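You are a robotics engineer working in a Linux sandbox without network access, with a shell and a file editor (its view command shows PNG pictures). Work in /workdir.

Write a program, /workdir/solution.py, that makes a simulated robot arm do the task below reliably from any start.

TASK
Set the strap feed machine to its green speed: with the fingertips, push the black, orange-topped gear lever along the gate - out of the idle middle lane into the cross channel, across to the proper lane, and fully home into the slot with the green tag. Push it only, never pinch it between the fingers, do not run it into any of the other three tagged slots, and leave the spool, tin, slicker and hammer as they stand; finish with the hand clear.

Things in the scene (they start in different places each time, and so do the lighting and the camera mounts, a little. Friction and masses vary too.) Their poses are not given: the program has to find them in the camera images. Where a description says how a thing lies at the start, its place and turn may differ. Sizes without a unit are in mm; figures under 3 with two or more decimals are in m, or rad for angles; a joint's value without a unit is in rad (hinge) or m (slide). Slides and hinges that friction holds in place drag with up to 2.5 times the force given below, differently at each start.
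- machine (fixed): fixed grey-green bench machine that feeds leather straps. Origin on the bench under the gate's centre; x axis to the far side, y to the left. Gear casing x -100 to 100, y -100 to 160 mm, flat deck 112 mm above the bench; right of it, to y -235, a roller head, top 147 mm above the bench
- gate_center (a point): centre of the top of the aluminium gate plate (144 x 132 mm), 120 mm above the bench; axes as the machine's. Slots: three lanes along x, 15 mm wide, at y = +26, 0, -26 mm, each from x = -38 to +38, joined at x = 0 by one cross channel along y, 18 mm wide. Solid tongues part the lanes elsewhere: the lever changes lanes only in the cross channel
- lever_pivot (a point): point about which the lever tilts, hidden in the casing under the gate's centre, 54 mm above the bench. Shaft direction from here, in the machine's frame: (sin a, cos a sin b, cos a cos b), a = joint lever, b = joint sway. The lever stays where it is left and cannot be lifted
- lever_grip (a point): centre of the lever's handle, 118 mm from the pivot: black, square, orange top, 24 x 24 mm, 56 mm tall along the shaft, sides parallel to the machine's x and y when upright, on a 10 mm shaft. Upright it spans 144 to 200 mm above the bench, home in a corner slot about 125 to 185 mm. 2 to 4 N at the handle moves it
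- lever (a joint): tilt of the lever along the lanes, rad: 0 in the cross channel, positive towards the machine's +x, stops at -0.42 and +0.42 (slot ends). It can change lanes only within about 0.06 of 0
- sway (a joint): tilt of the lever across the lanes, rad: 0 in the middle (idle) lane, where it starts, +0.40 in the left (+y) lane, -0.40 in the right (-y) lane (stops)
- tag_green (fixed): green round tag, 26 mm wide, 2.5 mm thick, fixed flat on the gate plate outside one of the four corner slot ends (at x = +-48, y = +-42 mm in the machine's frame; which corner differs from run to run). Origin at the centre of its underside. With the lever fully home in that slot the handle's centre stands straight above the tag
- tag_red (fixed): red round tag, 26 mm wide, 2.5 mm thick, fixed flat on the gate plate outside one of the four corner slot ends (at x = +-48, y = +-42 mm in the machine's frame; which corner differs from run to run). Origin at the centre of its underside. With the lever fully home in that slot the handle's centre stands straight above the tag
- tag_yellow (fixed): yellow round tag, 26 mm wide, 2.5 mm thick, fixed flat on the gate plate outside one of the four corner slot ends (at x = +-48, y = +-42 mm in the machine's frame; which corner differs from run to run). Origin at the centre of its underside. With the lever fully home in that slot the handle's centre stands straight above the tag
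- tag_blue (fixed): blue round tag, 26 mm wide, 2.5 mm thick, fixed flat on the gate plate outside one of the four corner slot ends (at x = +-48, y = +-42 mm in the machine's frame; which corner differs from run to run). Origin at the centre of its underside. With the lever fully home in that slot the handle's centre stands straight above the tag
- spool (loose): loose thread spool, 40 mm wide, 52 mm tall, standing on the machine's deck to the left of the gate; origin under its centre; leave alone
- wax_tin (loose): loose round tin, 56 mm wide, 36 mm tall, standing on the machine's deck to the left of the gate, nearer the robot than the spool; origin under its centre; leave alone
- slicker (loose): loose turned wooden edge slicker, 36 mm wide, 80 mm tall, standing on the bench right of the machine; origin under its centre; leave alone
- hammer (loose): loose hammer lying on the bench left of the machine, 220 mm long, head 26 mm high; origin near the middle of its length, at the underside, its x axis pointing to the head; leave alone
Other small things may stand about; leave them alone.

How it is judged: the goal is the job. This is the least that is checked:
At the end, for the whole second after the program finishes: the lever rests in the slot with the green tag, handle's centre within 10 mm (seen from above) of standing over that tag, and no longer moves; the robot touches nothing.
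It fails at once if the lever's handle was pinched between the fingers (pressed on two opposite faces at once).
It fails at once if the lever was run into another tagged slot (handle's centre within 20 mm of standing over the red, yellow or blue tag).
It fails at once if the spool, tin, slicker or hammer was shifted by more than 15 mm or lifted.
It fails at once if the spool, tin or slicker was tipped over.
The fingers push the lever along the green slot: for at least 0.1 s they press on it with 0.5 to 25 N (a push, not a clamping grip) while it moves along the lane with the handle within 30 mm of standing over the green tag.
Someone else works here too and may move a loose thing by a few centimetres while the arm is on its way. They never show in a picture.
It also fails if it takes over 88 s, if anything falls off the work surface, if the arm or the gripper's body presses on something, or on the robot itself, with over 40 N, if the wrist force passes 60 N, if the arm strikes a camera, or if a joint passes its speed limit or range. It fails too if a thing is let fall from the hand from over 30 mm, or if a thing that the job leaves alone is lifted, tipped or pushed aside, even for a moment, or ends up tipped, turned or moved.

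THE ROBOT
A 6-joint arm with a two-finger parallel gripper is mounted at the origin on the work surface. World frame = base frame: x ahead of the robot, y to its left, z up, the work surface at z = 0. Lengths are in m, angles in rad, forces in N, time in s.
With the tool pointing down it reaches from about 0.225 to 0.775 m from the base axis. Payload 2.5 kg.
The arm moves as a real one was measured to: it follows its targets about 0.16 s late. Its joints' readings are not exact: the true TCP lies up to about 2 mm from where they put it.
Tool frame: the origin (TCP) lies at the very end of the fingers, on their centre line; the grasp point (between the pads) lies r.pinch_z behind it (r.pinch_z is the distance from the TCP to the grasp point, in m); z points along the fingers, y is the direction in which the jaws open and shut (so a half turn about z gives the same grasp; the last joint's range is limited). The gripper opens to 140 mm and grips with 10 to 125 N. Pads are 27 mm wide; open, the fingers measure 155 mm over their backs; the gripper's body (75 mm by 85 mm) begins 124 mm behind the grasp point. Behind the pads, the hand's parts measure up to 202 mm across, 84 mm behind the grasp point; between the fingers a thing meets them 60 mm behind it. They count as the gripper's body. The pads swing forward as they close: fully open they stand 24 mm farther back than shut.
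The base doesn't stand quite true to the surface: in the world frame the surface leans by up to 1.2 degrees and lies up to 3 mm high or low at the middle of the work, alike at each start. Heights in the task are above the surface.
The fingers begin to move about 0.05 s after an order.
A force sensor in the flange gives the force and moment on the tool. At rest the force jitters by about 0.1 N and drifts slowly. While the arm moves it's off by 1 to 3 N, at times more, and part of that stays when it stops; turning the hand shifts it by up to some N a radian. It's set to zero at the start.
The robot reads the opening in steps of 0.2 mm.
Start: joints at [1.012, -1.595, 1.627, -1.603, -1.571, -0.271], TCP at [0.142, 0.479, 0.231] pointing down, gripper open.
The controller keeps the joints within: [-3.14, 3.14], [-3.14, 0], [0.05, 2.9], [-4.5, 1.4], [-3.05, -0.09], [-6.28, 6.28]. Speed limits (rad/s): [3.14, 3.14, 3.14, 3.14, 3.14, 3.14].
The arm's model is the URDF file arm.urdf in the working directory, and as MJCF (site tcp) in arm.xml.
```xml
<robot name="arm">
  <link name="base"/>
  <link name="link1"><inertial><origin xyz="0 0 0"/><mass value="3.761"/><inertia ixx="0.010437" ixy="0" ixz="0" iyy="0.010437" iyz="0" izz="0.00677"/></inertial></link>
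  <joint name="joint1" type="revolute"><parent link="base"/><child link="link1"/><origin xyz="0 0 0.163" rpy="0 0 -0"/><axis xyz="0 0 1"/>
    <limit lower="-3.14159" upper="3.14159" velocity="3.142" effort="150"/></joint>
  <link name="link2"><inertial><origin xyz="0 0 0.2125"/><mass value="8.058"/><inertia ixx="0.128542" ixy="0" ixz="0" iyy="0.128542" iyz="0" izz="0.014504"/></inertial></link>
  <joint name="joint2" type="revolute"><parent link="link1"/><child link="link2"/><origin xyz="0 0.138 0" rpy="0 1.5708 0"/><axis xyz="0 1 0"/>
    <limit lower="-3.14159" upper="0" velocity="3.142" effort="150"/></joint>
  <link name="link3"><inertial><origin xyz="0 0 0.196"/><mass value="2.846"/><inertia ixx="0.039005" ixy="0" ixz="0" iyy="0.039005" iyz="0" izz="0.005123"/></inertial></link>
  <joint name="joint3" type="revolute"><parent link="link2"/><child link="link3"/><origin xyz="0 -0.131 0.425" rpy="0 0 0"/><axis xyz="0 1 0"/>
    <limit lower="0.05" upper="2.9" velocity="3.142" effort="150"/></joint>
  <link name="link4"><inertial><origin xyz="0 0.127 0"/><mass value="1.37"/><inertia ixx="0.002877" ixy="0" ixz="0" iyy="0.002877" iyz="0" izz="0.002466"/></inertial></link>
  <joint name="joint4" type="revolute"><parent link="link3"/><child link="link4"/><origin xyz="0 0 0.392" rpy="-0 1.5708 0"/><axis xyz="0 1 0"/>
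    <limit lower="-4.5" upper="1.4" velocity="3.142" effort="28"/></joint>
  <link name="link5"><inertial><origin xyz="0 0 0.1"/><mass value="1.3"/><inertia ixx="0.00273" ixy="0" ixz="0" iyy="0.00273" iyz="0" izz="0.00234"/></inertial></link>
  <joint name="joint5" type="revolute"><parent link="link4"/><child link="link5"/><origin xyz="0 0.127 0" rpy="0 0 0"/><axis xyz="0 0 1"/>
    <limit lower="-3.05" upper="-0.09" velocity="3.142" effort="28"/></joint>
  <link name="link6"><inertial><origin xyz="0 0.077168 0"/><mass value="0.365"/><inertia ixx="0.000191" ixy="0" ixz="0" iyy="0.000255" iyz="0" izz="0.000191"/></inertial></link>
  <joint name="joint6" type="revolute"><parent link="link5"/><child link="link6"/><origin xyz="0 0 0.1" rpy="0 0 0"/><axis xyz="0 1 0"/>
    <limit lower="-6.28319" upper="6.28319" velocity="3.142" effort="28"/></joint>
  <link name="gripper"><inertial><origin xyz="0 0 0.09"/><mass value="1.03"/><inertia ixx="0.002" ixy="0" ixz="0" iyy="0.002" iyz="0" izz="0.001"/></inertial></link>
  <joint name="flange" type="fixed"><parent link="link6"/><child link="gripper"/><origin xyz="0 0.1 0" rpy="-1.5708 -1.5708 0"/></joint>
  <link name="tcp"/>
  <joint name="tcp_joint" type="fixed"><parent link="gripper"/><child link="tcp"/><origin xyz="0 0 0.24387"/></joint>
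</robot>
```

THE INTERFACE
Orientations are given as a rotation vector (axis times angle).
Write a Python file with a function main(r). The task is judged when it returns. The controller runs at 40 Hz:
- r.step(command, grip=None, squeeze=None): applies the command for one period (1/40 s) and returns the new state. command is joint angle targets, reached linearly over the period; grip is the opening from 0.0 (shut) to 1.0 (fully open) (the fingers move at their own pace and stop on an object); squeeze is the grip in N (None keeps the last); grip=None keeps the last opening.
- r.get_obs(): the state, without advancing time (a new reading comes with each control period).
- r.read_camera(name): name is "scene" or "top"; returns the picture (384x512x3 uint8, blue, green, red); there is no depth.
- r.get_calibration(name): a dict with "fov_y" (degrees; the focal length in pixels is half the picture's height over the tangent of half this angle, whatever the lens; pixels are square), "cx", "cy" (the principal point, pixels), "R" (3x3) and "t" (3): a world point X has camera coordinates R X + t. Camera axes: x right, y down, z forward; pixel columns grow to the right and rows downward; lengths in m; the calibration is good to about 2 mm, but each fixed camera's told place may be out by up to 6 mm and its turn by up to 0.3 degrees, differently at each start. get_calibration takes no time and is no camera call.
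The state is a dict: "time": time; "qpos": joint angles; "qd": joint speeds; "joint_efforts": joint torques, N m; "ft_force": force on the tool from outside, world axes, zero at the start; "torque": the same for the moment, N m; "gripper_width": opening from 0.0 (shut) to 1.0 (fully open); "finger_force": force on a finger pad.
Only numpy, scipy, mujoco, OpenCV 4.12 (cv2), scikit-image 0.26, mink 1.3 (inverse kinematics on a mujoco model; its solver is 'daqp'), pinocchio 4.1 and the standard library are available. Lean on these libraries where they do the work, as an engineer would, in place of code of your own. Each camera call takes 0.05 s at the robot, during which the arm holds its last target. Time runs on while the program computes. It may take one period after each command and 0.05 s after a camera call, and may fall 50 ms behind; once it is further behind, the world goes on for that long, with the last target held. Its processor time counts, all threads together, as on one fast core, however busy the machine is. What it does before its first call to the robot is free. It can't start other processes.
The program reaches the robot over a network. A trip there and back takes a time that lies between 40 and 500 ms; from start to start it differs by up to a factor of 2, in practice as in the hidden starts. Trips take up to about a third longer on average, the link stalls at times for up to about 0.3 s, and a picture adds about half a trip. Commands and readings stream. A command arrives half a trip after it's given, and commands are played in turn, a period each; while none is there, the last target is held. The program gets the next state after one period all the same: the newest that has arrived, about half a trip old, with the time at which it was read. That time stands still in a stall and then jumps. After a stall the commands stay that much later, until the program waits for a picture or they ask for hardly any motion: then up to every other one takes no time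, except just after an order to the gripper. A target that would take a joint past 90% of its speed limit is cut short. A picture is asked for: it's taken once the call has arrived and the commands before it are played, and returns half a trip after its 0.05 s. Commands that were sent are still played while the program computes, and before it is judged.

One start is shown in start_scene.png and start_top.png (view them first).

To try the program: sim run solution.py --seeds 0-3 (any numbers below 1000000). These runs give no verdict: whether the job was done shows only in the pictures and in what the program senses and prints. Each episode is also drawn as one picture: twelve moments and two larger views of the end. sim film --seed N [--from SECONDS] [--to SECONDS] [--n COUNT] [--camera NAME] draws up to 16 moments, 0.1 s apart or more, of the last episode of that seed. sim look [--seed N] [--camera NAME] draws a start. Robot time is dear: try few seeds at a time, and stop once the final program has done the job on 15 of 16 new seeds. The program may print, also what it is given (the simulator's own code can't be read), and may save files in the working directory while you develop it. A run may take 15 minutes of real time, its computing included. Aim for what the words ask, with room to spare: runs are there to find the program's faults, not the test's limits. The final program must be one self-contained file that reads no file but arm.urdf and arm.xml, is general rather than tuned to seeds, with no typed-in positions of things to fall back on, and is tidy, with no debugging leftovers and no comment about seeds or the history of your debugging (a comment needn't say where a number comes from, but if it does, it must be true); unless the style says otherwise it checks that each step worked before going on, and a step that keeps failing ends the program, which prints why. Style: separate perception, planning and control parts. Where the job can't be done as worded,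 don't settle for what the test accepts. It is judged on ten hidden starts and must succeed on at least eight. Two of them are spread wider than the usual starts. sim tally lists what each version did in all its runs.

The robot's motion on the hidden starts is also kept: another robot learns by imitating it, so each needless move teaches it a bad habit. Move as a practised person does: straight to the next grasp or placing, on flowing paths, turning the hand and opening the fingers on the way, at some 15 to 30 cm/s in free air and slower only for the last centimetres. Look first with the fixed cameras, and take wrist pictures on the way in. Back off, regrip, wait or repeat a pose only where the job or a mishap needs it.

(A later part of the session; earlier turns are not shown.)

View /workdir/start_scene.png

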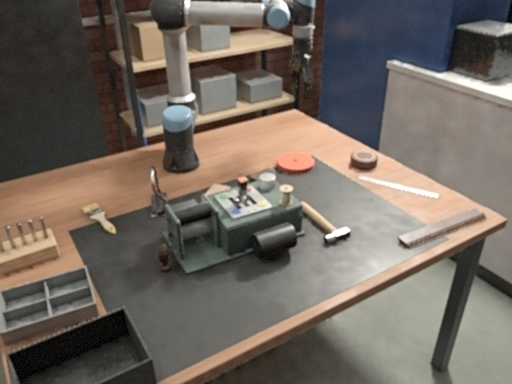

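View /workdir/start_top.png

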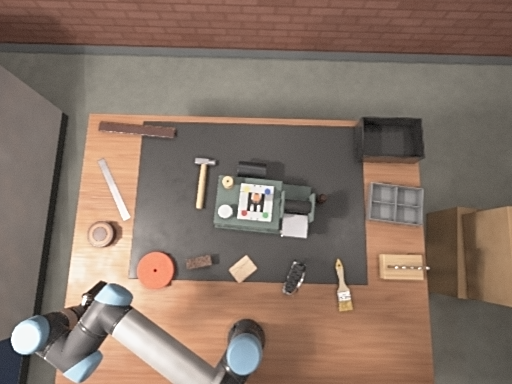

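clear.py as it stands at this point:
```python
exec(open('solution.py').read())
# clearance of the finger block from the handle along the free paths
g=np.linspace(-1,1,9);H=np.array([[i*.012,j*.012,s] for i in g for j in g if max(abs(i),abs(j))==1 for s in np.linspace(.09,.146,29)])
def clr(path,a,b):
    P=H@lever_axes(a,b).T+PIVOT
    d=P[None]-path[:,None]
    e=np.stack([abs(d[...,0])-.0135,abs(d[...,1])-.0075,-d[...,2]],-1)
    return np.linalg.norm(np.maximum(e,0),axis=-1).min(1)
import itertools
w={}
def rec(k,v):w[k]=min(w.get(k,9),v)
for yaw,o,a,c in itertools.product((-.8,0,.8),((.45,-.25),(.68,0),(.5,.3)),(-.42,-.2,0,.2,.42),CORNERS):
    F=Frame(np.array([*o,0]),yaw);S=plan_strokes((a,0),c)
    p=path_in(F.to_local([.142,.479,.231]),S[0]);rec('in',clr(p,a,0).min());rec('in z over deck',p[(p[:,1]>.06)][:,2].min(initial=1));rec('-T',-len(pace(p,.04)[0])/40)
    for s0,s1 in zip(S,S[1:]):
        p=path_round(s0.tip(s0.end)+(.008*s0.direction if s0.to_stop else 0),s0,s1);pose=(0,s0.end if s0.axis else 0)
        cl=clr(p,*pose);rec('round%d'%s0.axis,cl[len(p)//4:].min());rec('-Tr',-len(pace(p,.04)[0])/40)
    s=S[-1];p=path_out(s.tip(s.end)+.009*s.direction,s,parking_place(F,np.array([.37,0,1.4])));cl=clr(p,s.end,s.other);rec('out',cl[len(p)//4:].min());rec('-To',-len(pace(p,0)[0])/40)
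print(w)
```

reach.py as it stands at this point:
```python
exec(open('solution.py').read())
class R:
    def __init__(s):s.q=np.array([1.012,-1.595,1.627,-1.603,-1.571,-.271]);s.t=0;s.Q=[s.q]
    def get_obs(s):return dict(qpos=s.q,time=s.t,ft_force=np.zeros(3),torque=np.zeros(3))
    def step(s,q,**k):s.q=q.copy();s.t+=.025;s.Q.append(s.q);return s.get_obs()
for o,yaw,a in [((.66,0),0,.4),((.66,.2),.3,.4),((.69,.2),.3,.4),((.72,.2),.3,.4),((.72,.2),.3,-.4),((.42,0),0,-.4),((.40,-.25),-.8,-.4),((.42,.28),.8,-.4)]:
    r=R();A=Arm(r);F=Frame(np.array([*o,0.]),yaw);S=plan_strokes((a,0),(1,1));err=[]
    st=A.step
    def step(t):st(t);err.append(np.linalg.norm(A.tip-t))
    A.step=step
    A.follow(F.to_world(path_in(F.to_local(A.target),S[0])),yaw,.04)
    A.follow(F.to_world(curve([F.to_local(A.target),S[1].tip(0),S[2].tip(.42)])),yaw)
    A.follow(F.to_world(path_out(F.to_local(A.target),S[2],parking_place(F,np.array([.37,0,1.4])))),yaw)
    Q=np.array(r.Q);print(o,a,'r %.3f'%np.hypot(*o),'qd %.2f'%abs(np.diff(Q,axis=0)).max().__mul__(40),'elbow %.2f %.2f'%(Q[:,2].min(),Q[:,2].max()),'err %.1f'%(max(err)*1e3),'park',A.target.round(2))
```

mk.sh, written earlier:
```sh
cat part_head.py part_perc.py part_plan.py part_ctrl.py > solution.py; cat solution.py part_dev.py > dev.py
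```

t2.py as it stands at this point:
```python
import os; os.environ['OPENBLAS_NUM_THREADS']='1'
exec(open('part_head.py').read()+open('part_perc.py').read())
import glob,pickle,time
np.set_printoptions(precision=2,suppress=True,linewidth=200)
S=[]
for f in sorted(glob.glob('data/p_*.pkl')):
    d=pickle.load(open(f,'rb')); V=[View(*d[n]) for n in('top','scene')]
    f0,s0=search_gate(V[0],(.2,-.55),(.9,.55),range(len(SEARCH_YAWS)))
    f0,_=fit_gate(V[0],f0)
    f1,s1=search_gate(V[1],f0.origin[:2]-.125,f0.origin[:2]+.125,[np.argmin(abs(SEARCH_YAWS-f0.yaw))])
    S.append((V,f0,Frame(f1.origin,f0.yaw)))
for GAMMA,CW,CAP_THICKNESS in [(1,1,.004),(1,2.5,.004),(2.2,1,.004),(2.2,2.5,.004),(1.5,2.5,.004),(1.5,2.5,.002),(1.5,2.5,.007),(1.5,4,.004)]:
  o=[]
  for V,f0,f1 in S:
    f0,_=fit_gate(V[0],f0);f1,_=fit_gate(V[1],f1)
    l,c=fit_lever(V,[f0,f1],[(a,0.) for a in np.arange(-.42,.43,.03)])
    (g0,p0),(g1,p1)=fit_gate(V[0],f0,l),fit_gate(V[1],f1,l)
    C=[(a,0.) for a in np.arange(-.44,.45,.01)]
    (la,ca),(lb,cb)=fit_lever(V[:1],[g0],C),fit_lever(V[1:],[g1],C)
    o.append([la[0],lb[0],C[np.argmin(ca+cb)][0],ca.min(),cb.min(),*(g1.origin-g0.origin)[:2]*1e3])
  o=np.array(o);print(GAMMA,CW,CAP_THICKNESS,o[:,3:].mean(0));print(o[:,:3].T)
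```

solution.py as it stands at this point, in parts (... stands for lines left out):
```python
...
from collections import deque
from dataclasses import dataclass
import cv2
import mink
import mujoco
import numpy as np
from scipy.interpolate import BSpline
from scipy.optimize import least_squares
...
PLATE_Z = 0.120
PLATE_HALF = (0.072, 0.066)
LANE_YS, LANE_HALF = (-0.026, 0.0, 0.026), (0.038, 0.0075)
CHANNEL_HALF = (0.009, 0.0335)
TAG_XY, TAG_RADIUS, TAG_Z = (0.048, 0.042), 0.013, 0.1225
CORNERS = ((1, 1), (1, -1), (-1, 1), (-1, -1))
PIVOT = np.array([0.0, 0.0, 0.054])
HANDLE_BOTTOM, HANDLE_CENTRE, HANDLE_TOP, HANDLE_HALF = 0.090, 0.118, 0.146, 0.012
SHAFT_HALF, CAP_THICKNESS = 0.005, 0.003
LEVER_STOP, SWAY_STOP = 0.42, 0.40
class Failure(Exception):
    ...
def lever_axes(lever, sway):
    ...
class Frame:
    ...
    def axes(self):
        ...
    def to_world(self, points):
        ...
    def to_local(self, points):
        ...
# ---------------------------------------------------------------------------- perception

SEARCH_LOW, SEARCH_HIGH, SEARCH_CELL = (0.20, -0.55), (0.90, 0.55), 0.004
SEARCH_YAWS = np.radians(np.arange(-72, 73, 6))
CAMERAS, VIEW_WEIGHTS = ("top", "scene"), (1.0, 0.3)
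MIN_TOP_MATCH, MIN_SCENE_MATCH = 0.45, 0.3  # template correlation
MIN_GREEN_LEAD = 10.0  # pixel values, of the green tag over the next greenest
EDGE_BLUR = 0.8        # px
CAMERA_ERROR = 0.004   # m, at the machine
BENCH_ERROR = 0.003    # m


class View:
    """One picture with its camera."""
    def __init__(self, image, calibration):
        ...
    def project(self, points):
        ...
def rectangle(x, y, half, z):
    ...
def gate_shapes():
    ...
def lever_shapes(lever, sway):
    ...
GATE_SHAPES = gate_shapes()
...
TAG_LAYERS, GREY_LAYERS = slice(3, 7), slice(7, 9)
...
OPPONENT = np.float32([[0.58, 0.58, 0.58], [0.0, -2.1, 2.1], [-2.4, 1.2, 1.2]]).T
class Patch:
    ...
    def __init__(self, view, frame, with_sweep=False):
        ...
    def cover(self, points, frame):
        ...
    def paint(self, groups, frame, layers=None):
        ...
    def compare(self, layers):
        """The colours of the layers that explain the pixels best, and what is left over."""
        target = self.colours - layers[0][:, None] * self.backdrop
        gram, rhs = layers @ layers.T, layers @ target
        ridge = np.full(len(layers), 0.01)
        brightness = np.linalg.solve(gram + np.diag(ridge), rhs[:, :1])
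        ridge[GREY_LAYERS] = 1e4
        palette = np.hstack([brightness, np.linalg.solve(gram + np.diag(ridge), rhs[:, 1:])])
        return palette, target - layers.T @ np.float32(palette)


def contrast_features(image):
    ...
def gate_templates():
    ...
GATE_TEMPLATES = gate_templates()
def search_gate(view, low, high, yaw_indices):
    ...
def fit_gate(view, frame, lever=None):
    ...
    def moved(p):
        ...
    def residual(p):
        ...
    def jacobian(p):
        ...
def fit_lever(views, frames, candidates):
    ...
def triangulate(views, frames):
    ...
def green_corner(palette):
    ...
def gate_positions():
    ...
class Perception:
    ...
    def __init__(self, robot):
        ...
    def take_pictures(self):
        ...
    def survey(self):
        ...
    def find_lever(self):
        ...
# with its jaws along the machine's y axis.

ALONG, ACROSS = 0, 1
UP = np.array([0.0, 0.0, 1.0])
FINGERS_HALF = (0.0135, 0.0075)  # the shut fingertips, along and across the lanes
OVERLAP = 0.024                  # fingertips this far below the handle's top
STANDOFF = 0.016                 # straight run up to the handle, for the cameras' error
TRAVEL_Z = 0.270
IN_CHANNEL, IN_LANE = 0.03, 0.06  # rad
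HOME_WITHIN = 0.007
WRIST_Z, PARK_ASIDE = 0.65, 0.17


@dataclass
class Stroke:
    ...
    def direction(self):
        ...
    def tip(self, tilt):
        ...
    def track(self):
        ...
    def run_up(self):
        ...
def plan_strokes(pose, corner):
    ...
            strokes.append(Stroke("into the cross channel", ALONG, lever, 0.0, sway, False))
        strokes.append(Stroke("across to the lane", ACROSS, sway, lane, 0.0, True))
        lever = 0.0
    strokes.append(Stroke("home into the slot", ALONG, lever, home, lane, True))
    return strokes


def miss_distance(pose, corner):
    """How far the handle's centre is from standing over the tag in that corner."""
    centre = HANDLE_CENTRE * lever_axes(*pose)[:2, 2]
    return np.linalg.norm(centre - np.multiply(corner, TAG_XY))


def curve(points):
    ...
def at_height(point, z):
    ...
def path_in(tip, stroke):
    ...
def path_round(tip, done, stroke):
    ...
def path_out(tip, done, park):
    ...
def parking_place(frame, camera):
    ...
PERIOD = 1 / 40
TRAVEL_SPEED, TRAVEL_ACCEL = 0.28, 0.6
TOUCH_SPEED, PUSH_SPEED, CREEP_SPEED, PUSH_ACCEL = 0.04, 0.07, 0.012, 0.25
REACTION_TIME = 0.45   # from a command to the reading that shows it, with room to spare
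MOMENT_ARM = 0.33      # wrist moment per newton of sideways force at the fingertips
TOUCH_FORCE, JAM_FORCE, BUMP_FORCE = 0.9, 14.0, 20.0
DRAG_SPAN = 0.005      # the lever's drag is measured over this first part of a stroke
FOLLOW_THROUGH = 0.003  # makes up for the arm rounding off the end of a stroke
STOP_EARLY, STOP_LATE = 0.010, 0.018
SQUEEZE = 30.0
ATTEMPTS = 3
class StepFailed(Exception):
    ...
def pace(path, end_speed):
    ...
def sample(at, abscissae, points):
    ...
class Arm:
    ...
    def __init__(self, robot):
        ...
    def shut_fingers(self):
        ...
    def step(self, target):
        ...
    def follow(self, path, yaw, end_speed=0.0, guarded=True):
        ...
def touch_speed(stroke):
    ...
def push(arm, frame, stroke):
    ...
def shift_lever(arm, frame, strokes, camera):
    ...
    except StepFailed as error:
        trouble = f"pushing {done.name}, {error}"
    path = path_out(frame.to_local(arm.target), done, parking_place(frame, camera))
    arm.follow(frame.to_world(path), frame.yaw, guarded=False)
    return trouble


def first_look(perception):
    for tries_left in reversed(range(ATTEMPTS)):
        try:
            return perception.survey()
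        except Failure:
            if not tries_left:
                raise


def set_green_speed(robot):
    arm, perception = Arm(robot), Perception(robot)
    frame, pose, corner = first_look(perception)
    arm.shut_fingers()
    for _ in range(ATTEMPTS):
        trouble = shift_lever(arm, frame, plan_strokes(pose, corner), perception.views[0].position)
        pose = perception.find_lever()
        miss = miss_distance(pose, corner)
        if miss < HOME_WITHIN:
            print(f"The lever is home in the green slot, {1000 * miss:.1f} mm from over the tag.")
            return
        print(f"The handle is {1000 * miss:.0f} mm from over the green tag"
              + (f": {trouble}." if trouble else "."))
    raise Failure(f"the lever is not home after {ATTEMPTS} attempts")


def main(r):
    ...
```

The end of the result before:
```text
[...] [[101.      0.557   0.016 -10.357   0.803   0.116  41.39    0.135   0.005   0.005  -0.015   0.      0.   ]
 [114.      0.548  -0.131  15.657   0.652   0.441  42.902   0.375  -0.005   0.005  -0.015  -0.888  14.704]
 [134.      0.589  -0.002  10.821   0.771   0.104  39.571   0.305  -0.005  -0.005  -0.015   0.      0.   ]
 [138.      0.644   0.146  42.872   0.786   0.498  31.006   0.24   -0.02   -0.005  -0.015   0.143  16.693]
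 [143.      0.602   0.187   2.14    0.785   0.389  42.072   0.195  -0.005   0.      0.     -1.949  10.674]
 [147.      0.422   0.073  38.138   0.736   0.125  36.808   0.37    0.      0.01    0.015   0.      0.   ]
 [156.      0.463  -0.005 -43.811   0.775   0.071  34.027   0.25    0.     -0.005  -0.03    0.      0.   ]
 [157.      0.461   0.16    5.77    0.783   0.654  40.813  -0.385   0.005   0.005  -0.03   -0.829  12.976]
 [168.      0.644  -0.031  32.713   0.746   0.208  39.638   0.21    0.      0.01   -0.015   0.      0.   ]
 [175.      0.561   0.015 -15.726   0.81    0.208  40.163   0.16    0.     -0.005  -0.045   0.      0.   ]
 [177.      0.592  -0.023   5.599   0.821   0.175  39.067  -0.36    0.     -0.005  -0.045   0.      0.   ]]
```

```bash
cd /workdir; python - <<'E'
s=open('part_plan.py').read()
s=s.replace("TRAVEL_Z = 0.270\n","TRAVEL_Z = 0.260\nREACH = 0.805                    # from the base axis, at the height of the handle\n")
s=s.replace("IN_CHANNEL, IN_LANE = 0.03, 0.06  # rad","IN_CHANNEL = 0.03                # rad of lever\nIN_LANE = 0.06                   # rad of sway")
s=s.replace("def miss_distance",'''def check_reach(frame, strokes):
    for stroke in strokes:
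        points = frame.to_world([*stroke.run_up(), *stroke.track()])
        if np.linalg.norm(points[:, :2], axis=1).max() > REACH:
            raise Failure(f"the push {stroke.name} is out of the arm's reach")


def miss_distance''')
open('part_plan.py','w').write(s)
s=open('part_ctrl.py').read()
s=s.replace("        trouble = shift_lever(arm, frame, plan_strokes(pose, corner), perception","        strokes = plan_strokes(pose, corner)\n        check_reach(frame, strokes)\n        trouble = shift_lever(arm, frame, strokes, perception")
s=s.replace('def first_look(perception):\n','def first_look(perception):\n    """Survey the scene, with fresh pictures if the first ones cannot be made out."""\n')
open('part_ctrl.py','w').write(s)
E
sh mk.sh; python clear.py; python reach.py | head -3; sed -n '/^# -* control/,$p' solution.py; awk 'length>100' solution.py
```

```bash
cd /workdir; sim run dev.py --seeds 100,141,174 2>&1 | grep -v drawn
```

```text
{'in': np.float64(0.016), 'in z over deck': np.float64(0.231), '-T': -4.075, 'round0': np.float64(0.016000000000000004), '-Tr': -1.0, 'round1': np.float64(0.00943651664219276), 'out': np.float64(0.010274954978912907), '-To': -2.125}
(0.66, 0) 0.4 r 0.660 qd 0.90 elbow 0.68 1.68 err 0.0 park [ 0.54 -0.17  0.26]
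(0.66, 0.2) 0.4 r 0.690 qd 1.16 elbow 0.45 1.63 err 0.0 park [ 0.58 -0.05  0.26]
(0.69, 0.2) 0.4 r 0.718 qd 4.11 elbow 0.05 1.63 err 3.6 park [ 0.59 -0.05  0.26]
# ------------------------------------------------------------------------------- control

PERIOD = 1 / 40
TRAVEL_SPEED, TRAVEL_ACCEL = 0.28, 0.6
TOUCH_SPEED, PUSH_SPEED, CREEP_SPEED, PUSH_ACCEL = 0.04, 0.07, 0.012, 0.25
REACTION_TIME = 0.45   # from a command to the reading that shows it, with room to spare
MOMENT_ARM = 0.33      # wrist moment per newton of sideways force at the fingertips
TOUCH_FORCE, JAM_FORCE, BUMP_FORCE = 0.9, 14.0, 20.0
DRAG_SPAN = 0.005      # the lever's drag is measured over this first part of a stroke
FOLLOW_THROUGH = 0.003  # makes up for the arm rounding off the end of a stroke
STOP_EARLY, STOP_LATE = 0.010, 0.018
SQUEEZE = 30.0
ATTEMPTS = 3


class StepFailed(Exception):
    """A motion did not go as planned; a fresh look may put it right."""


def pace(path, end_speed):
    """Distances along a path, one per period, within the speed and acceleration limits."""
    segments = np.diff(path, axis=0)
    lengths = np.linalg.norm(segments, axis=1)
    bend = np.linalg.norm(np.diff(segments / lengths[:, None], axis=0), axis=1) / lengths[1:]
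    speed = np.r_[0.0, np.minimum(TRAVEL_SPEED, np.sqrt(TRAVEL_ACCEL / (bend + 1e-9))), end_speed]
    distance = np.r_[0.0, np.cumsum(lengths)]
    ramp = 2 * TRAVEL_ACCEL * distance
    squared = np.minimum.accumulate(speed ** 2 - ramp) + ramp
    squared = np.minimum.accumulate((squared + ramp)[::-1])[::-1] - ramp
    speed = np.sqrt(np.maximum(squared, 0.0))
    times = np.r_[0.0, np.cumsum(2 * lengths / (speed[1:] + speed[:-1]))]
    ticks = np.linspace(0, times[-1], int(np.ceil(times[-1] / PERIOD)) + 1)[1:]
    return np.interp(ticks, times, distance), distance


def sample(at, abscissae, points):
    return np.array([np.interp(at, abscissae, column) for column in points.T]).T


class Arm:
    """Streams fingertip targets to the robot and keeps its latest readings, in world axes."""

    def __init__(self, robot):
        self.robot = robot
        model = mujoco.MjModel.from_xml_path("arm.xml")
        self.commanded, self.measured = mink.Configuration(model), mink.Configuration(model)
        self.task = mink.FrameTask("tcp", "site", position_cost=1.0, orientation_cost=1.0)
        self.state = robot.get_obs()
        self.commanded.update(self.state["qpos"])
        pose = self.commanded.get_transform_frame_to_world("tcp", "site")
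        self.target = self.tip = pose.translation()
        self.yaw = pose.rotation().compute_yaw_radians()
        self.sideways_forces = deque([np.zeros(3)], maxlen=15)
        self.stale_periods = 0
        self.grip_order = {}

    def shut_fingers(self):
        """The fingers shut during the next move."""
        self.grip_order = {"grip": 0.0, "squeeze": SQUEEZE}

    def step(self, target):
        rotation = mink.SO3.from_rpy_radians(np.pi, 0.0, self.yaw)
        self.task.set_target(mink.SE3.from_rotation_and_translation(rotation, target))
        for _ in range(2):
            change = mink.solve_ik(self.commanded, [self.task], 1.0, "daqp", damping=1e-6)
            self.commanded.integrate_inplace(change, 1.0)
        state = self.robot.step(self.commanded.q, **self.grip_order)
        self.stale_periods = self.stale_periods + 1 if state["time"] == self.state["time"] else 0
        self.target, self.state, self.grip_order = target, state, {}
        self.measured.update(state["qpos"])
        self.tip = self.measured.get_transform_frame_to_world("tcp", "site").translation()
        if not self.stale_periods:
            # The moment is far steadier than the force while the arm moves.
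            self.sideways_forces.append(np.cross(UP, state["torque"]) / MOMENT_ARM)

    def follow(self, path, yaw, end_speed=0.0, guarded=True):
        """Run along a path, turning the hand on the way."""
        ticks, distance = pace(path, end_speed)
        turn = np.clip(ticks / (0.8 * distance[-1]), 0, 1)
        yaws = self.yaw + (yaw - self.yaw) * turn ** 2 * (3 - 2 * turn)
        before = self.state["ft_force"]
        for target, self.yaw in zip(sample(ticks, distance, path), yaws):
            self.step(target)
            if guarded and self.state["ft_force"][2] - before[2] > BUMP_FORCE:
                raise StepFailed("the fingers came down on something")


def touch_speed(stroke):
    """Slow enough that the touch is felt before a short stroke is over."""
    length = (stroke.tip(stroke.end) - stroke.tip(stroke.start)) @ stroke.direction
    return np.clip(length / REACTION_TIME, CREEP_SPEED, TOUCH_SPEED)


def push(arm, frame, stroke):
    """Run up to the handle and carry out the stroke, measured from where it is first felt.

    The machine's frame is shifted to agree with that touch.
    """
    forward = frame.axes @ stroke.direction
    track = frame.to_world(stroke.track())
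    marks = track @ forward
    place, speed = arm.target @ forward, touch_speed(stroke)
    last_free, touched, drag = arm.tip @ forward, False, 0.0
    while True:
        reached = arm.tip @ forward
        if not touched:
            free_force = np.median(arm.sideways_forces, axis=0)
        force = (free_force - arm.sideways_forces[-1]) @ forward
        if not touched and force > TOUCH_FORCE and reached > marks[0] - STANDOFF:
            shift = (reached + last_free) / 2 - marks[0]
            frame.origin = frame.origin + shift * forward
            track, marks, touched = track + shift * forward, marks + shift, True
        if not touched:
            if reached > marks[0] + STANDOFF:
                raise StepFailed("the handle was not where it was seen")
            last_free, wanted = reached, touch_speed(stroke)
        else:
            if reached < marks[0] + DRAG_SPAN:
                drag = max(drag, force)
            if force > min(1.3 * drag + 2.5, JAM_FORCE):
                if stroke.to_stop and reached > marks[-1] - STOP_EARLY:
                    return
                raise StepFailed(f"the lever jammed {1000 * (marks[-1] - reached):.0f} mm short")
            if reached > marks[-1] + STOP_LATE:
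                raise StepFailed("the lever met no stop")
            to_go = marks[-1] + FOLLOW_THROUGH - place
            if not stroke.to_stop and to_go <= 0:
                return
            braking = np.sqrt(2 * PUSH_ACCEL * max(to_go - speed * PERIOD, 0.0))
            running_free = reached > marks[0] + 2 * DRAG_SPAN
            wanted = np.clip(braking, CREEP_SPEED, PUSH_SPEED if running_free else TOUCH_SPEED)
        if arm.stale_periods > 3:  # the link has stalled: do not push on blind
            wanted = 0.0
        speed = min(wanted, speed + PUSH_ACCEL * PERIOD)
        place += speed * PERIOD
        target = arm.target + 0.5 * (sample(place, marks, track) - arm.target)
        arm.step(target + (place - target @ forward) * forward)


def shift_lever(arm, frame, strokes, camera):
    """Carry out the strokes in one flow and take the hand away; returns what went wrong."""
    trouble, done = None, None
    try:
        for stroke in strokes:
            tip = frame.to_local(arm.target)
            path = path_round(tip, done, stroke) if done else path_in(tip, stroke)
            done = stroke
            arm.follow(frame.to_world(path), frame.yaw, touch_speed(stroke))
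            if arm.state["gripper_width"] > 0.02:
                raise StepFailed("the fingers are not shut")
            push(arm, frame, stroke)
    except StepFailed as error:
        trouble = f"pushing {done.name}, {error}"
    path = path_out(frame.to_local(arm.target), done, parking_place(frame, camera))
    arm.follow(frame.to_world(path), frame.yaw, guarded=False)
    return trouble


def first_look(perception):
    """Survey the scene, with fresh pictures if the first ones cannot be made out."""
    for tries_left in reversed(range(ATTEMPTS)):
        try:
            return perception.survey()
        except Failure:
            if not tries_left:
                raise


def set_green_speed(robot):
    arm, perception = Arm(robot), Perception(robot)
    frame, pose, corner = first_look(perception)
    arm.shut_fingers()
    for _ in range(ATTEMPTS):
        strokes = plan_strokes(pose, corner)
        check_reach(frame, strokes)
        trouble = shift_lever(arm, frame, strokes, perception.views[0].position)
        pose = perception.find_lever()
        miss = miss_distance(pose, corner)
        if miss < HOME_WITHIN:
            print(f"The lever is home in the green slot, {1000 * miss:.1f} mm from over the tag.")
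            return
        print(f"The handle is {1000 * miss:.0f} mm from over the green tag"
              + (f": {trouble}." if trouble else "."))
    raise Failure(f"the lever is not home after {ATTEMPTS} attempts")


def main(r):
    try:
        set_green_speed(r)
    except Failure as error:
        print(f"Stopped: {error}.")
            self.backdrop = cv2.medianBlur(crop, 17)[rows - rows.min(), cols - cols.min()] @ OPPONENT
```

```text
seed 100: ran (15.54 s, 0.33 s of it while the program computed)
  peaks (forces smoothed over 0.04 s; joint_speed as a share of its limit): {'wrist_N': 14.61, 'joint_speed': 0.21}
  printed:
    [ 0.527  0.016 -0.   ] -4 [0.04 0.  ] (-1, 1)
    into the cross channel 0.04 t=3.7-5.6 shift 0.1 end -3.4 pre -0.09 drag 2.1/2.1
    across to the lane     0.00 t=6.5-8.6 shift 1.5 end 3.6 pre 0.13 drag 1.7/2.1
    home into the slot     0.00 t=9.6-11.7 shift 0.6 end 4.5 pre 0.28 drag 2.8/2.9
    seen [-0.42  0.4 ]
    The lever is home in the green slot, 0.1 mm from over the tag.
    526_16
seed 141: ran (14.67 s, 0.23 s of it while the program computed)
  peaks (forces smoothed over 0.04 s; joint_speed as a share of its limit): {'wrist_N': 16.29, 'joint_speed': 0.23}
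  printed:
    [ 0.51   0.064 -0.002] -28 [0.06 0.  ] (-1, -1)
    into the cross channel 0.06 t=3.5-5.2 shift 0.8 end -5.0 pre -0.16 drag 1.6/1.6
    across to the lane     0.00 t=6.1-8.2 shift -0.9 end 3.1 pre 0.18 drag 3.0/3.4
    home into the slot     0.00 t=9.1-11.2 shift 1.2 end 2.6 pre 0.39 drag 2.1/2.4
    seen [-0.38 -0.4 ]
    The lever is home in the green slot, 4.3 mm from over the tag.
    510_63
seed 174: ran (15.7 s, 0.24 s of it while the program computed)
  peaks (forces smoothed over 0.04 s; joint_speed as a share of its limit): {'wrist_N': 15.92, 'joint_speed': 0.21}
  printed:
    [ 0.611  0.027 -0.   ] -22 [-0.035  0.   ] (1, 1)
    into the cross channel -0.03 t=3.6-5.5 shift -0.4 end -3.2 pre 0.45 drag -1.0/-1.0
    across to the lane     0.00 t=6.5-8.7 shift 1.2 end 4.4 pre 0.18 drag 2.3/2.7
    home into the slot     0.00 t=9.6-11.9 shift 1.1 end 4.9 pre 0.34 drag 3.9/4.2
    seen [0.42  0.385]
    The lever is home in the green slot, 1.5 mm from over the tag.
    611_27
3 run
```

```bash
cd /workdir; cat > t5.py <<'E'
exec(open('solution.py').read())
import pickle,glob
L=[]
for f in sorted(glob.glob('data/r_*')):
    LOG,PICS=pickle.load(open(f,'rb'))
    class R:
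        i=0
        def read_camera(s,n):return PICS[s.i][n][0]
        def get_calibration(s,n):return PICS[s.i][n][1]
    r=R();P=Perception(r);F,l,g=P.survey();r.i=-1;l=P.find_lever()
    C=[(g[0]*a,g[1]*b) for a in np.arange(.3,.5,.01) for b in np.arange(.3,.5,.01)]
    print(f,l.round(3),np.round(fit_lever(P.views[:1],P.frames[:1],C),2))
    for v,fr in zip(P.views,P.frames):
        c=v.project(fr.to_world([0,0,.14])).astype(int);K=5
        im=cv2.resize(v.image[c[1]-32:c[1]+32,c[0]-32:c[0]+32],None,fx=K,fy=K,interpolation=cv2.INTER_CUBIC)
        cv2.polylines(im,[cv2.convexHull(np.int32((v.project(fr.to_world(lever_shapes(g[0]*.42,g[1]*.4)[2][0]))-c+32+.5)*K))],True,(255,0,255),1)
        cv2.putText(im,f[7:],(2,12),0,.4,(0,255,255));L.append(im)
while len(L)%6:L.append(L[0]*0)
cv2.imwrite('z.png',np.vstack([np.hstack(L[i:i+6]) for i in range(0,len(L),6)]))
E
python t5.py
```

View /workdir/z.png

```text
data/r_474_-164.pkl [-0.405 -0.4  ] [-0.41 -0.39]
data/r_487_117.pkl [-0.42  0.4 ] [-0.41  0.39]
data/r_510_63.pkl [-0.38 -0.4 ] [-0.39 -0.4 ]
data/r_516_171.pkl [0.405 0.4  ] [0.42 0.41]
data/r_516_57.pkl [0.42 0.4 ] [0.41 0.41]
data/r_526_16.pkl [-0.42  0.4 ] [-0.42  0.39]
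data/r_530_80.pkl [0.42 0.4 ] [0.41 0.4 ]
data/r_549_-205.pkl [-0.42  0.4 ] [-0.45  0.42]
data/r_606_-66.pkl [ 0.42 -0.4 ] [ 0.42 -0.42]
data/r_611_27.pkl [0.42  0.385] [0.43 0.37]
data/r_633_-14.pkl [-0.42 -0.37] [-0.43 -0.36]
data/r_637_150.pkl [-0.42 -0.4 ] [-0.48 -0.4 ]
```

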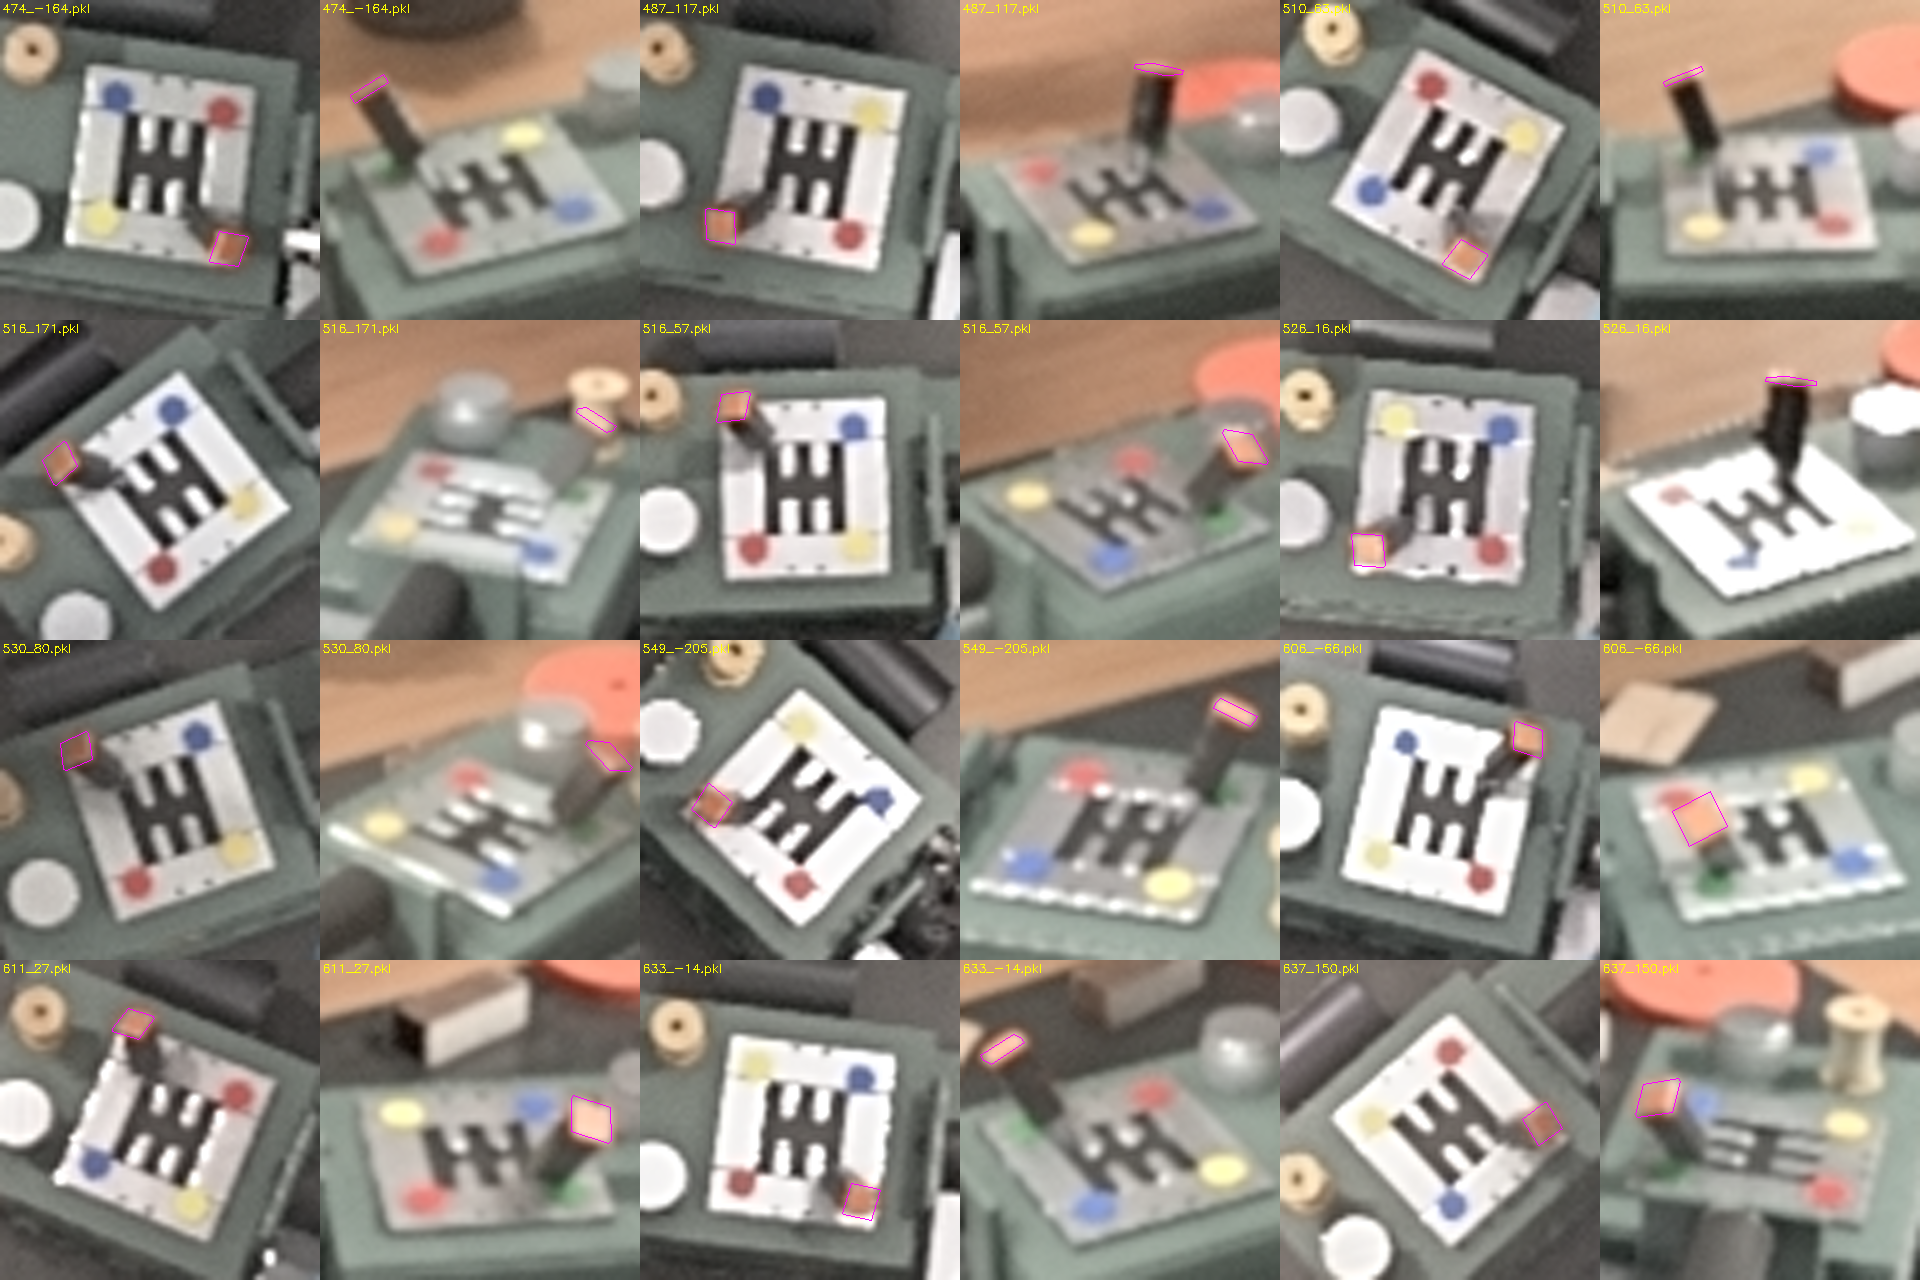

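```bash
cd /workdir; python - <<'E'
s=open('part_perc.py').read()
def rep(a,b):
    global s
    assert a in s,a
    s=s.replace(a,b)
rep("        ridge[GREY_LAYERS] = 1e4\n","        ridge[GREY_LAYERS] = 1e4\n        ridge[TAG_LAYERS] = TAG_RIDGE  # so that a hidden tag cannot take on the cap's colour\n")
rep("EDGE_BLUR =","TAG_RIDGE = 4.0\nEDGE_BLUR =")
rep('''            self.backdrop = cv2.medianBlur(crop, 17)[rows - rows.min(), cols - cols.min()] @ OPPONENT
''','''            without_lever = cv2.medianBlur(crop, 17)
            self.backdrop = without_lever[rows - rows.min(), cols - cols.min()] @ OPPONENT
''')
open('part_perc.py','w').write(s)
s=open('part_ctrl.py').read()
rep("last_free, touched, drag = arm.tip @ forward, False, 0.0","last_free, touched, drags = arm.tip @ forward, False, []")
rep('''            if reached < marks[0] + DRAG_SPAN:
                drag = max(drag, force)
            if force > min(1.3 * drag + 2.5, JAM_FORCE):''','''            if force not in drags and (reached < marks[0] + DRAG_SPAN or len(drags) < 4):
                drags.append(force)
            if force > min(1.3 * max(drags) + 2.5, JAM_FORCE):''')
rep("if force not in drags and (","if not arm.stale_periods and (")
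rep("max(drags) +","max(drags, default=force) +")
open('part_ctrl.py','w').write(s)
E
sh mk.sh
cat > t6.py <<'E'
exec(open('solution.py').read())
import pickle,glob
D=[pickle.load(open(f,'rb'))[1] for f in sorted(glob.glob('data/r_*'))]
np.set_printoptions(precision=2,suppress=True,linewidth=200)
for TAG_RIDGE in (.01,2,5,15):
  o=[]
  for PICS in D:
    class R:
        i=0
        def read_camera(s,n):return PICS[s.i][n][0]
        def get_calibration(s,n):return PICS[s.i][n][1]
    r=R();P=Perception(r);F,l0,g=P.survey();r.i=-1;l=P.find_lever()
    C=[(g[0]*a,g[1]*b) for a in np.arange(.33,.5,.01) for b in np.arange(.33,.5,.01)]
    o.append([*np.abs(fit_lever(P.views,P.frames,C)),l0[0],miss_distance(l,g)*1e3])
  print(TAG_RIDGE,np.std(o,0)[:2]*100);print(np.array(o).T)
E
python t6.py
```

```text
0.01 [1.72 1.23]
[[ 0.41  0.41  0.39  0.41  0.42  0.42  0.42  0.44  0.42  0.44  0.42  0.46]
 [ 0.39  0.39  0.4   0.4   0.41  0.4   0.41  0.41  0.41  0.38  0.37  0.4 ]
 [-0.29 -0.38  0.06  0.37 -0.38  0.04  0.26  0.18 -0.1  -0.03 -0.28  0.25]
 [ 1.52  0.12  4.28  1.52  0.12  0.12  0.12  0.12  0.12  1.54  3.04  0.12]]
2 [1.77 1.19]
[[ 0.41  0.41  0.39  0.41  0.42  0.41  0.42  0.44  0.43  0.44  0.42  0.46]
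 [ 0.39  0.39  0.4   0.4   0.41  0.39  0.41  0.4   0.41  0.38  0.37  0.4 ]
 [-0.29 -0.38  0.06  0.37 -0.38  0.04  0.26  0.18 -0.1  -0.03 -0.28  0.25]
 [ 1.52  0.12  2.63  0.12  0.12  0.12  0.12  0.12  0.12  1.54  3.04  0.12]]
5 [1.77 1.19]
[[ 0.41  0.41  0.39  0.41  0.42  0.41  0.42  0.44  0.43  0.44  0.42  0.46]
 [ 0.39  0.39  0.4   0.4   0.41  0.39  0.41  0.4   0.41  0.38  0.37  0.4 ]
 [-0.29 -0.38  0.06  0.37 -0.38  0.04  0.26  0.18 -0.1  -0.03 -0.28  0.25]
 [ 1.52  0.12  2.63  0.12  0.12  0.12  0.12  0.12  0.12  1.54  3.04  0.12]]
15 [1.75 1.19]
[[ 0.41  0.41  0.39  0.41  0.42  0.41  0.42  0.44  0.42  0.44  0.42  0.46]
 [ 0.39  0.39  0.4   0.4   0.41  0.39  0.41  0.4   0.41  0.38  0.37  0.4 ]
 [-0.29 -0.38  0.06  0.37 -0.38  0.04  0.26  0.18 -0.11 -0.03 -0.28  0.25]
 [ 1.52  0.12  2.63  0.12  0.12  0.12  0.12  0.12  0.12  1.54  3.04  0.12]]
```

```bash
cd /workdir; sed -i '/TAG_RIDGE/d' part_perc.py; sh mk.sh; sim run solution.py --seeds 5000-5007 2>&1
```

```text
seed 5000: ran (13.91 s, 0.22 s of it while the program computed)
  peaks (forces smoothed over 0.04 s; joint_speed as a share of its limit): {'wrist_N': 15.69, 'joint_speed': 0.22}
  printed:
    The lever is home in the green slot, 0.1 mm from over the tag.
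seed 5001: ran (15.86 s, 0.21 s of it while the program computed)
  peaks (forces smoothed over 0.04 s; joint_speed as a share of its limit): {'wrist_N': 18.01, 'joint_speed': 0.2}
  printed:
    The lever is home in the green slot, 1.5 mm from over the tag.
seed 5002: ran (14.62 s, 0.28 s of it while the program computed)
  peaks (forces smoothed over 0.04 s; joint_speed as a share of its limit): {'wrist_N': 13.34, 'joint_speed': 0.28}
  printed:
    The lever is home in the green slot, 1.5 mm from over the tag.
seed 5003: ran (13.98 s, 0.21 s of it while the program computed)
  peaks (forces smoothed over 0.04 s; joint_speed as a share of its limit): {'wrist_N': 13.94, 'joint_speed': 0.25}
  printed:
    The lever is home in the green slot, 0.1 mm from over the tag.
seed 5004: ran (14.97 s, 0.26 s of it while the program computed)
  peaks (forces smoothed over 0.04 s; joint_speed as a share of its limit): {'wrist_N': 15.94, 'joint_speed': 0.24}
  printed:
    The lever is home in the green slot, 1.5 mm from over the tag.
seed 5005: ran (15.4 s, 0.24 s of it while the program computed)
  peaks (forces smoothed over 0.04 s; joint_speed as a share of its limit): {'wrist_N': 15.41, 'joint_speed': 0.23}
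  printed:
    The lever is home in the green slot, 1.5 mm from over the tag.
seed 5006: ran (14.9 s, 0.22 s of it while the program computed)
  peaks (forces smoothed over 0.04 s; joint_speed as a share of its limit): {'wrist_N': 14.75, 'joint_speed': 0.24}
  printed:
    The lever is home in the green slot, 1.5 mm from over the tag.
seed 5007: ran (13.35 s, 0.26 s of it while the program computed)
  peaks (forces smoothed over 0.04 s; joint_speed as a share of its limit): {'wrist_N': 13.12, 'joint_speed': 0.22}
  printed:
    The lever is home in the green slot, 1.5 mm from over the tag.
seed 5000 drawn, picture: /workdir/pics/film_42_5000.png
seed 5001 drawn, picture: /workdir/pics/film_42_5001.png
seed 5002 drawn, picture: /workdir/pics/film_42_5002.png
seed 5003 drawn, picture: /workdir/pics/film_42_5003.png
seed 5004 drawn, picture: /workdir/pics/film_42_5004.png
seed 5005 drawn, picture: /workdir/pics/film_42_5005.png
seed 5006 drawn, picture: /workdir/pics/film_42_5006.png
seed 5007 drawn, picture: /workdir/pics/film_42_5007.png
8 run
```

```bash
cd /workdir; sim run solution.py --seeds 5008-5015 2>&1 | grep -v -e drawn -e printed; sim tally; python - <<'E'
import cv2,glob,numpy as np
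L=[]
for s in range(5000,5016):
    im=cv2.imread(glob.glob('pics/film_*_%d.png'%s)[0]);c=im[675+150:675+310,170:400]
    c=cv2.resize(c,None,fx=2.1,fy=2.1,interpolation=cv2.INTER_CUBIC);cv2.putText(c,str(s),(3,16),0,.6,(0,255,255));L.append(c)
cv2.imwrite('z.png',np.vstack([np.hstack(L[i:i+4]) for i in range(0,16,4)]))
E
```

View /workdir/z.png

```text
seed 5008: ran (15.39 s, 0.22 s of it while the program computed)
  peaks (forces smoothed over 0.04 s; joint_speed as a share of its limit): {'wrist_N': 14.48, 'joint_speed': 0.2}
    The lever is home in the green slot, 1.5 mm from over the tag.
seed 5009: ran (14.36 s, 0.29 s of it while the program computed)
  peaks (forces smoothed over 0.04 s; joint_speed as a share of its limit): {'wrist_N': 13.62, 'joint_speed': 0.3}
    The lever is home in the green slot, 1.5 mm from over the tag.
seed 5010: ran (16.07 s, 0.23 s of it while the program computed)
  peaks (forces smoothed over 0.04 s; joint_speed as a share of its limit): {'wrist_N': 15.52, 'joint_speed': 0.23}
    The lever is home in the green slot, 0.1 mm from over the tag.
seed 5011: ran (15.01 s, 0.28 s of it while the program computed)
  peaks (forces smoothed over 0.04 s; joint_speed as a share of its limit): {'wrist_N': 14.46, 'joint_speed': 0.24}
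    The lever is home in the green slot, 0.1 mm from over the tag.
seed 5012: ran (14.2 s, 0.22 s of it while the program computed)
  peaks (forces smoothed over 0.04 s; joint_speed as a share of its limit): {'wrist_N': 10.87, 'joint_speed': 0.22}
    The lever is home in the green slot, 1.5 mm from over the tag.
seed 5013: ran (14.3 s, 0.21 s of it while the program computed)
  peaks (forces smoothed over 0.04 s; joint_speed as a share of its limit): {'wrist_N': 13.06, 'joint_speed': 0.24}
    The lever is home in the green slot, 0.1 mm from over the tag.
seed 5014: ran (14.45 s, 0.46 s of it while the program computed)
  peaks (forces smoothed over 0.04 s; joint_speed as a share of its limit): {'wrist_N': 14.67, 'joint_speed': 0.21}
    The lever is home in the green slot, 1.5 mm from over the tag.
seed 5015: ran (14.79 s, 0.22 s of it while the program computed)
  peaks (forces smoothed over 0.04 s; joint_speed as a share of its limit): {'wrist_N': 12.37, 'joint_speed': 0.25}
    The lever is home in the green slot, 0.1 mm from over the tag.
8 run
version 1, probe.py: 14 runs, on seeds 0-13; peak wrist force 0 N, highest fall 0 mm, largest shift of a thing to be left alone 0 mm
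version 2, dev.py: 2 runs, on seeds 1-2; peak wrist force 20 N, highest fall 0 mm, largest shift of a thing to be left alone 0 mm
version 3, dev.py: 4 runs, on seeds 0-3; peak wrist force 17 N, highest fall 0 mm, largest shift of a thing to be left alone 0 mm
version 4, faultA.py: 1 runs, on seeds 2; peak wrist force 24 N, highest fall 0 mm, largest shift of a thing to be left alone 0 mm
version 5, faultB.py: 1 runs, on seeds 1; peak wrist force 15 N, highest fall 0 mm, largest shift of a thing to be left alone 0 mm
version 6, dev.py: 9 runs, on seeds 102,108-109,130,138,147-148,156,169; peak wrist force 18 N, highest fall 0 mm, largest shift of a thing to be left alone 0 mm
version 7, dev.py: 3 runs, on seeds 100,141,174; peak wrist force 16 N, highest fall 0 mm, largest shift of a thing to be left alone 0 mm
version 8, solution.py as it stands: 16 runs, on seeds 5000-5015; peak wrist force 18 N, highest fall 0 mm, largest shift of a thing to be left alone 0 mm
```

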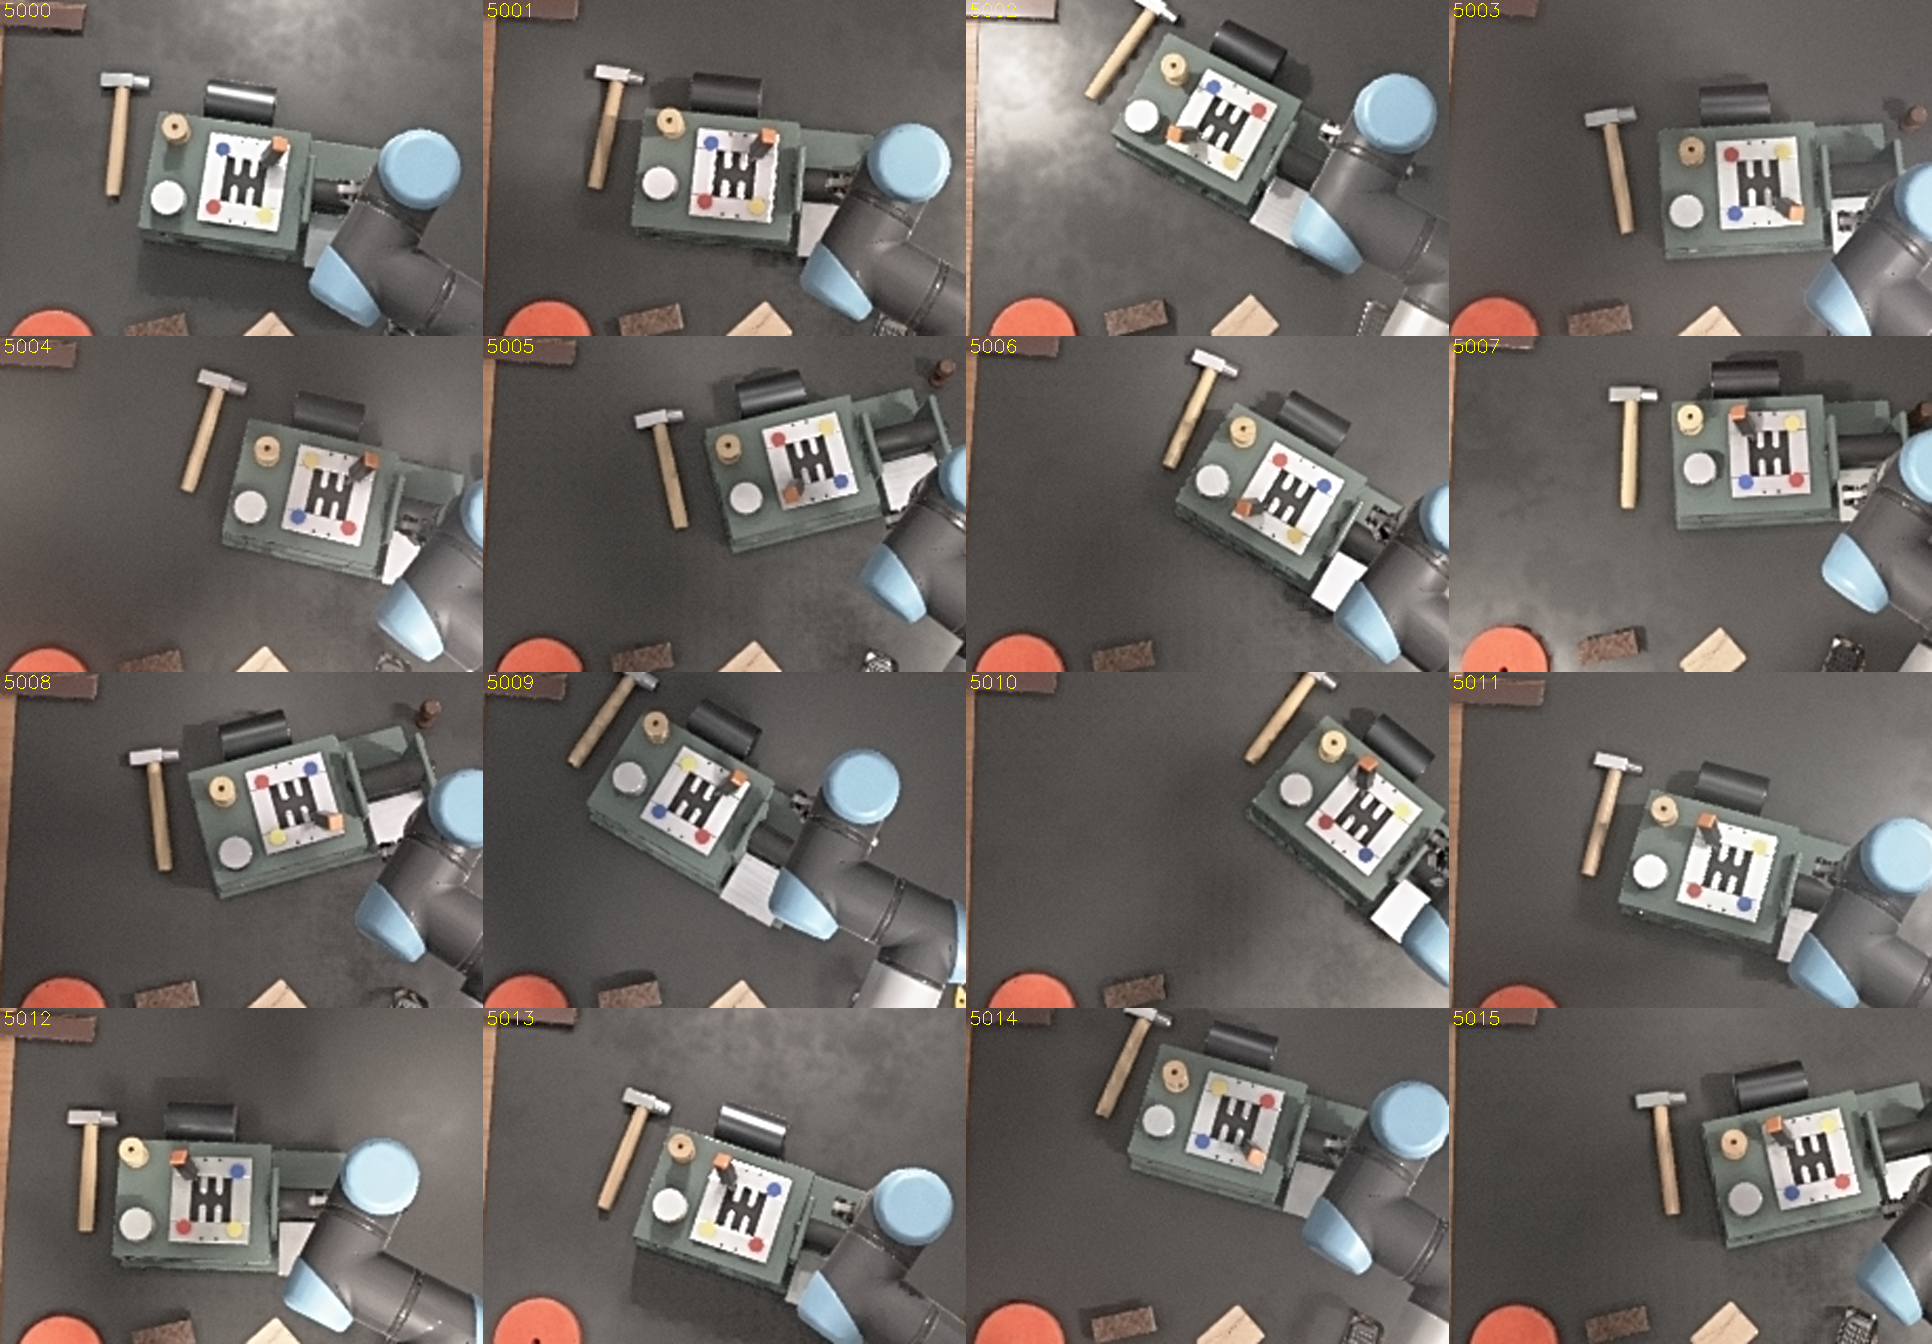

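```bash
cd /workdir; mkdir -p scratch; mv part_*.py t[0-9].py dev.py fault?.py exp1.py probe.py plot*.py rect.py sheet.py clear.py reach.py mk.sh z*.png data looks scratch/; rm -rf __pycache__; ls; grep -n -i -E "seed|pickle|debug|open\(" solution.py; wc -l solution.py; sim tally | tail -1
```

```text
arm.urdf
arm.xml
pics
scratch
solution.py
start_scene.png
start_top.png
630 solution.py
version 8, solution.py as it stands: 16 runs, on seeds 5000-5015; peak wrist force 18 N, highest fall 0 mm, largest shift of a thing to be left alone 0 mm
```

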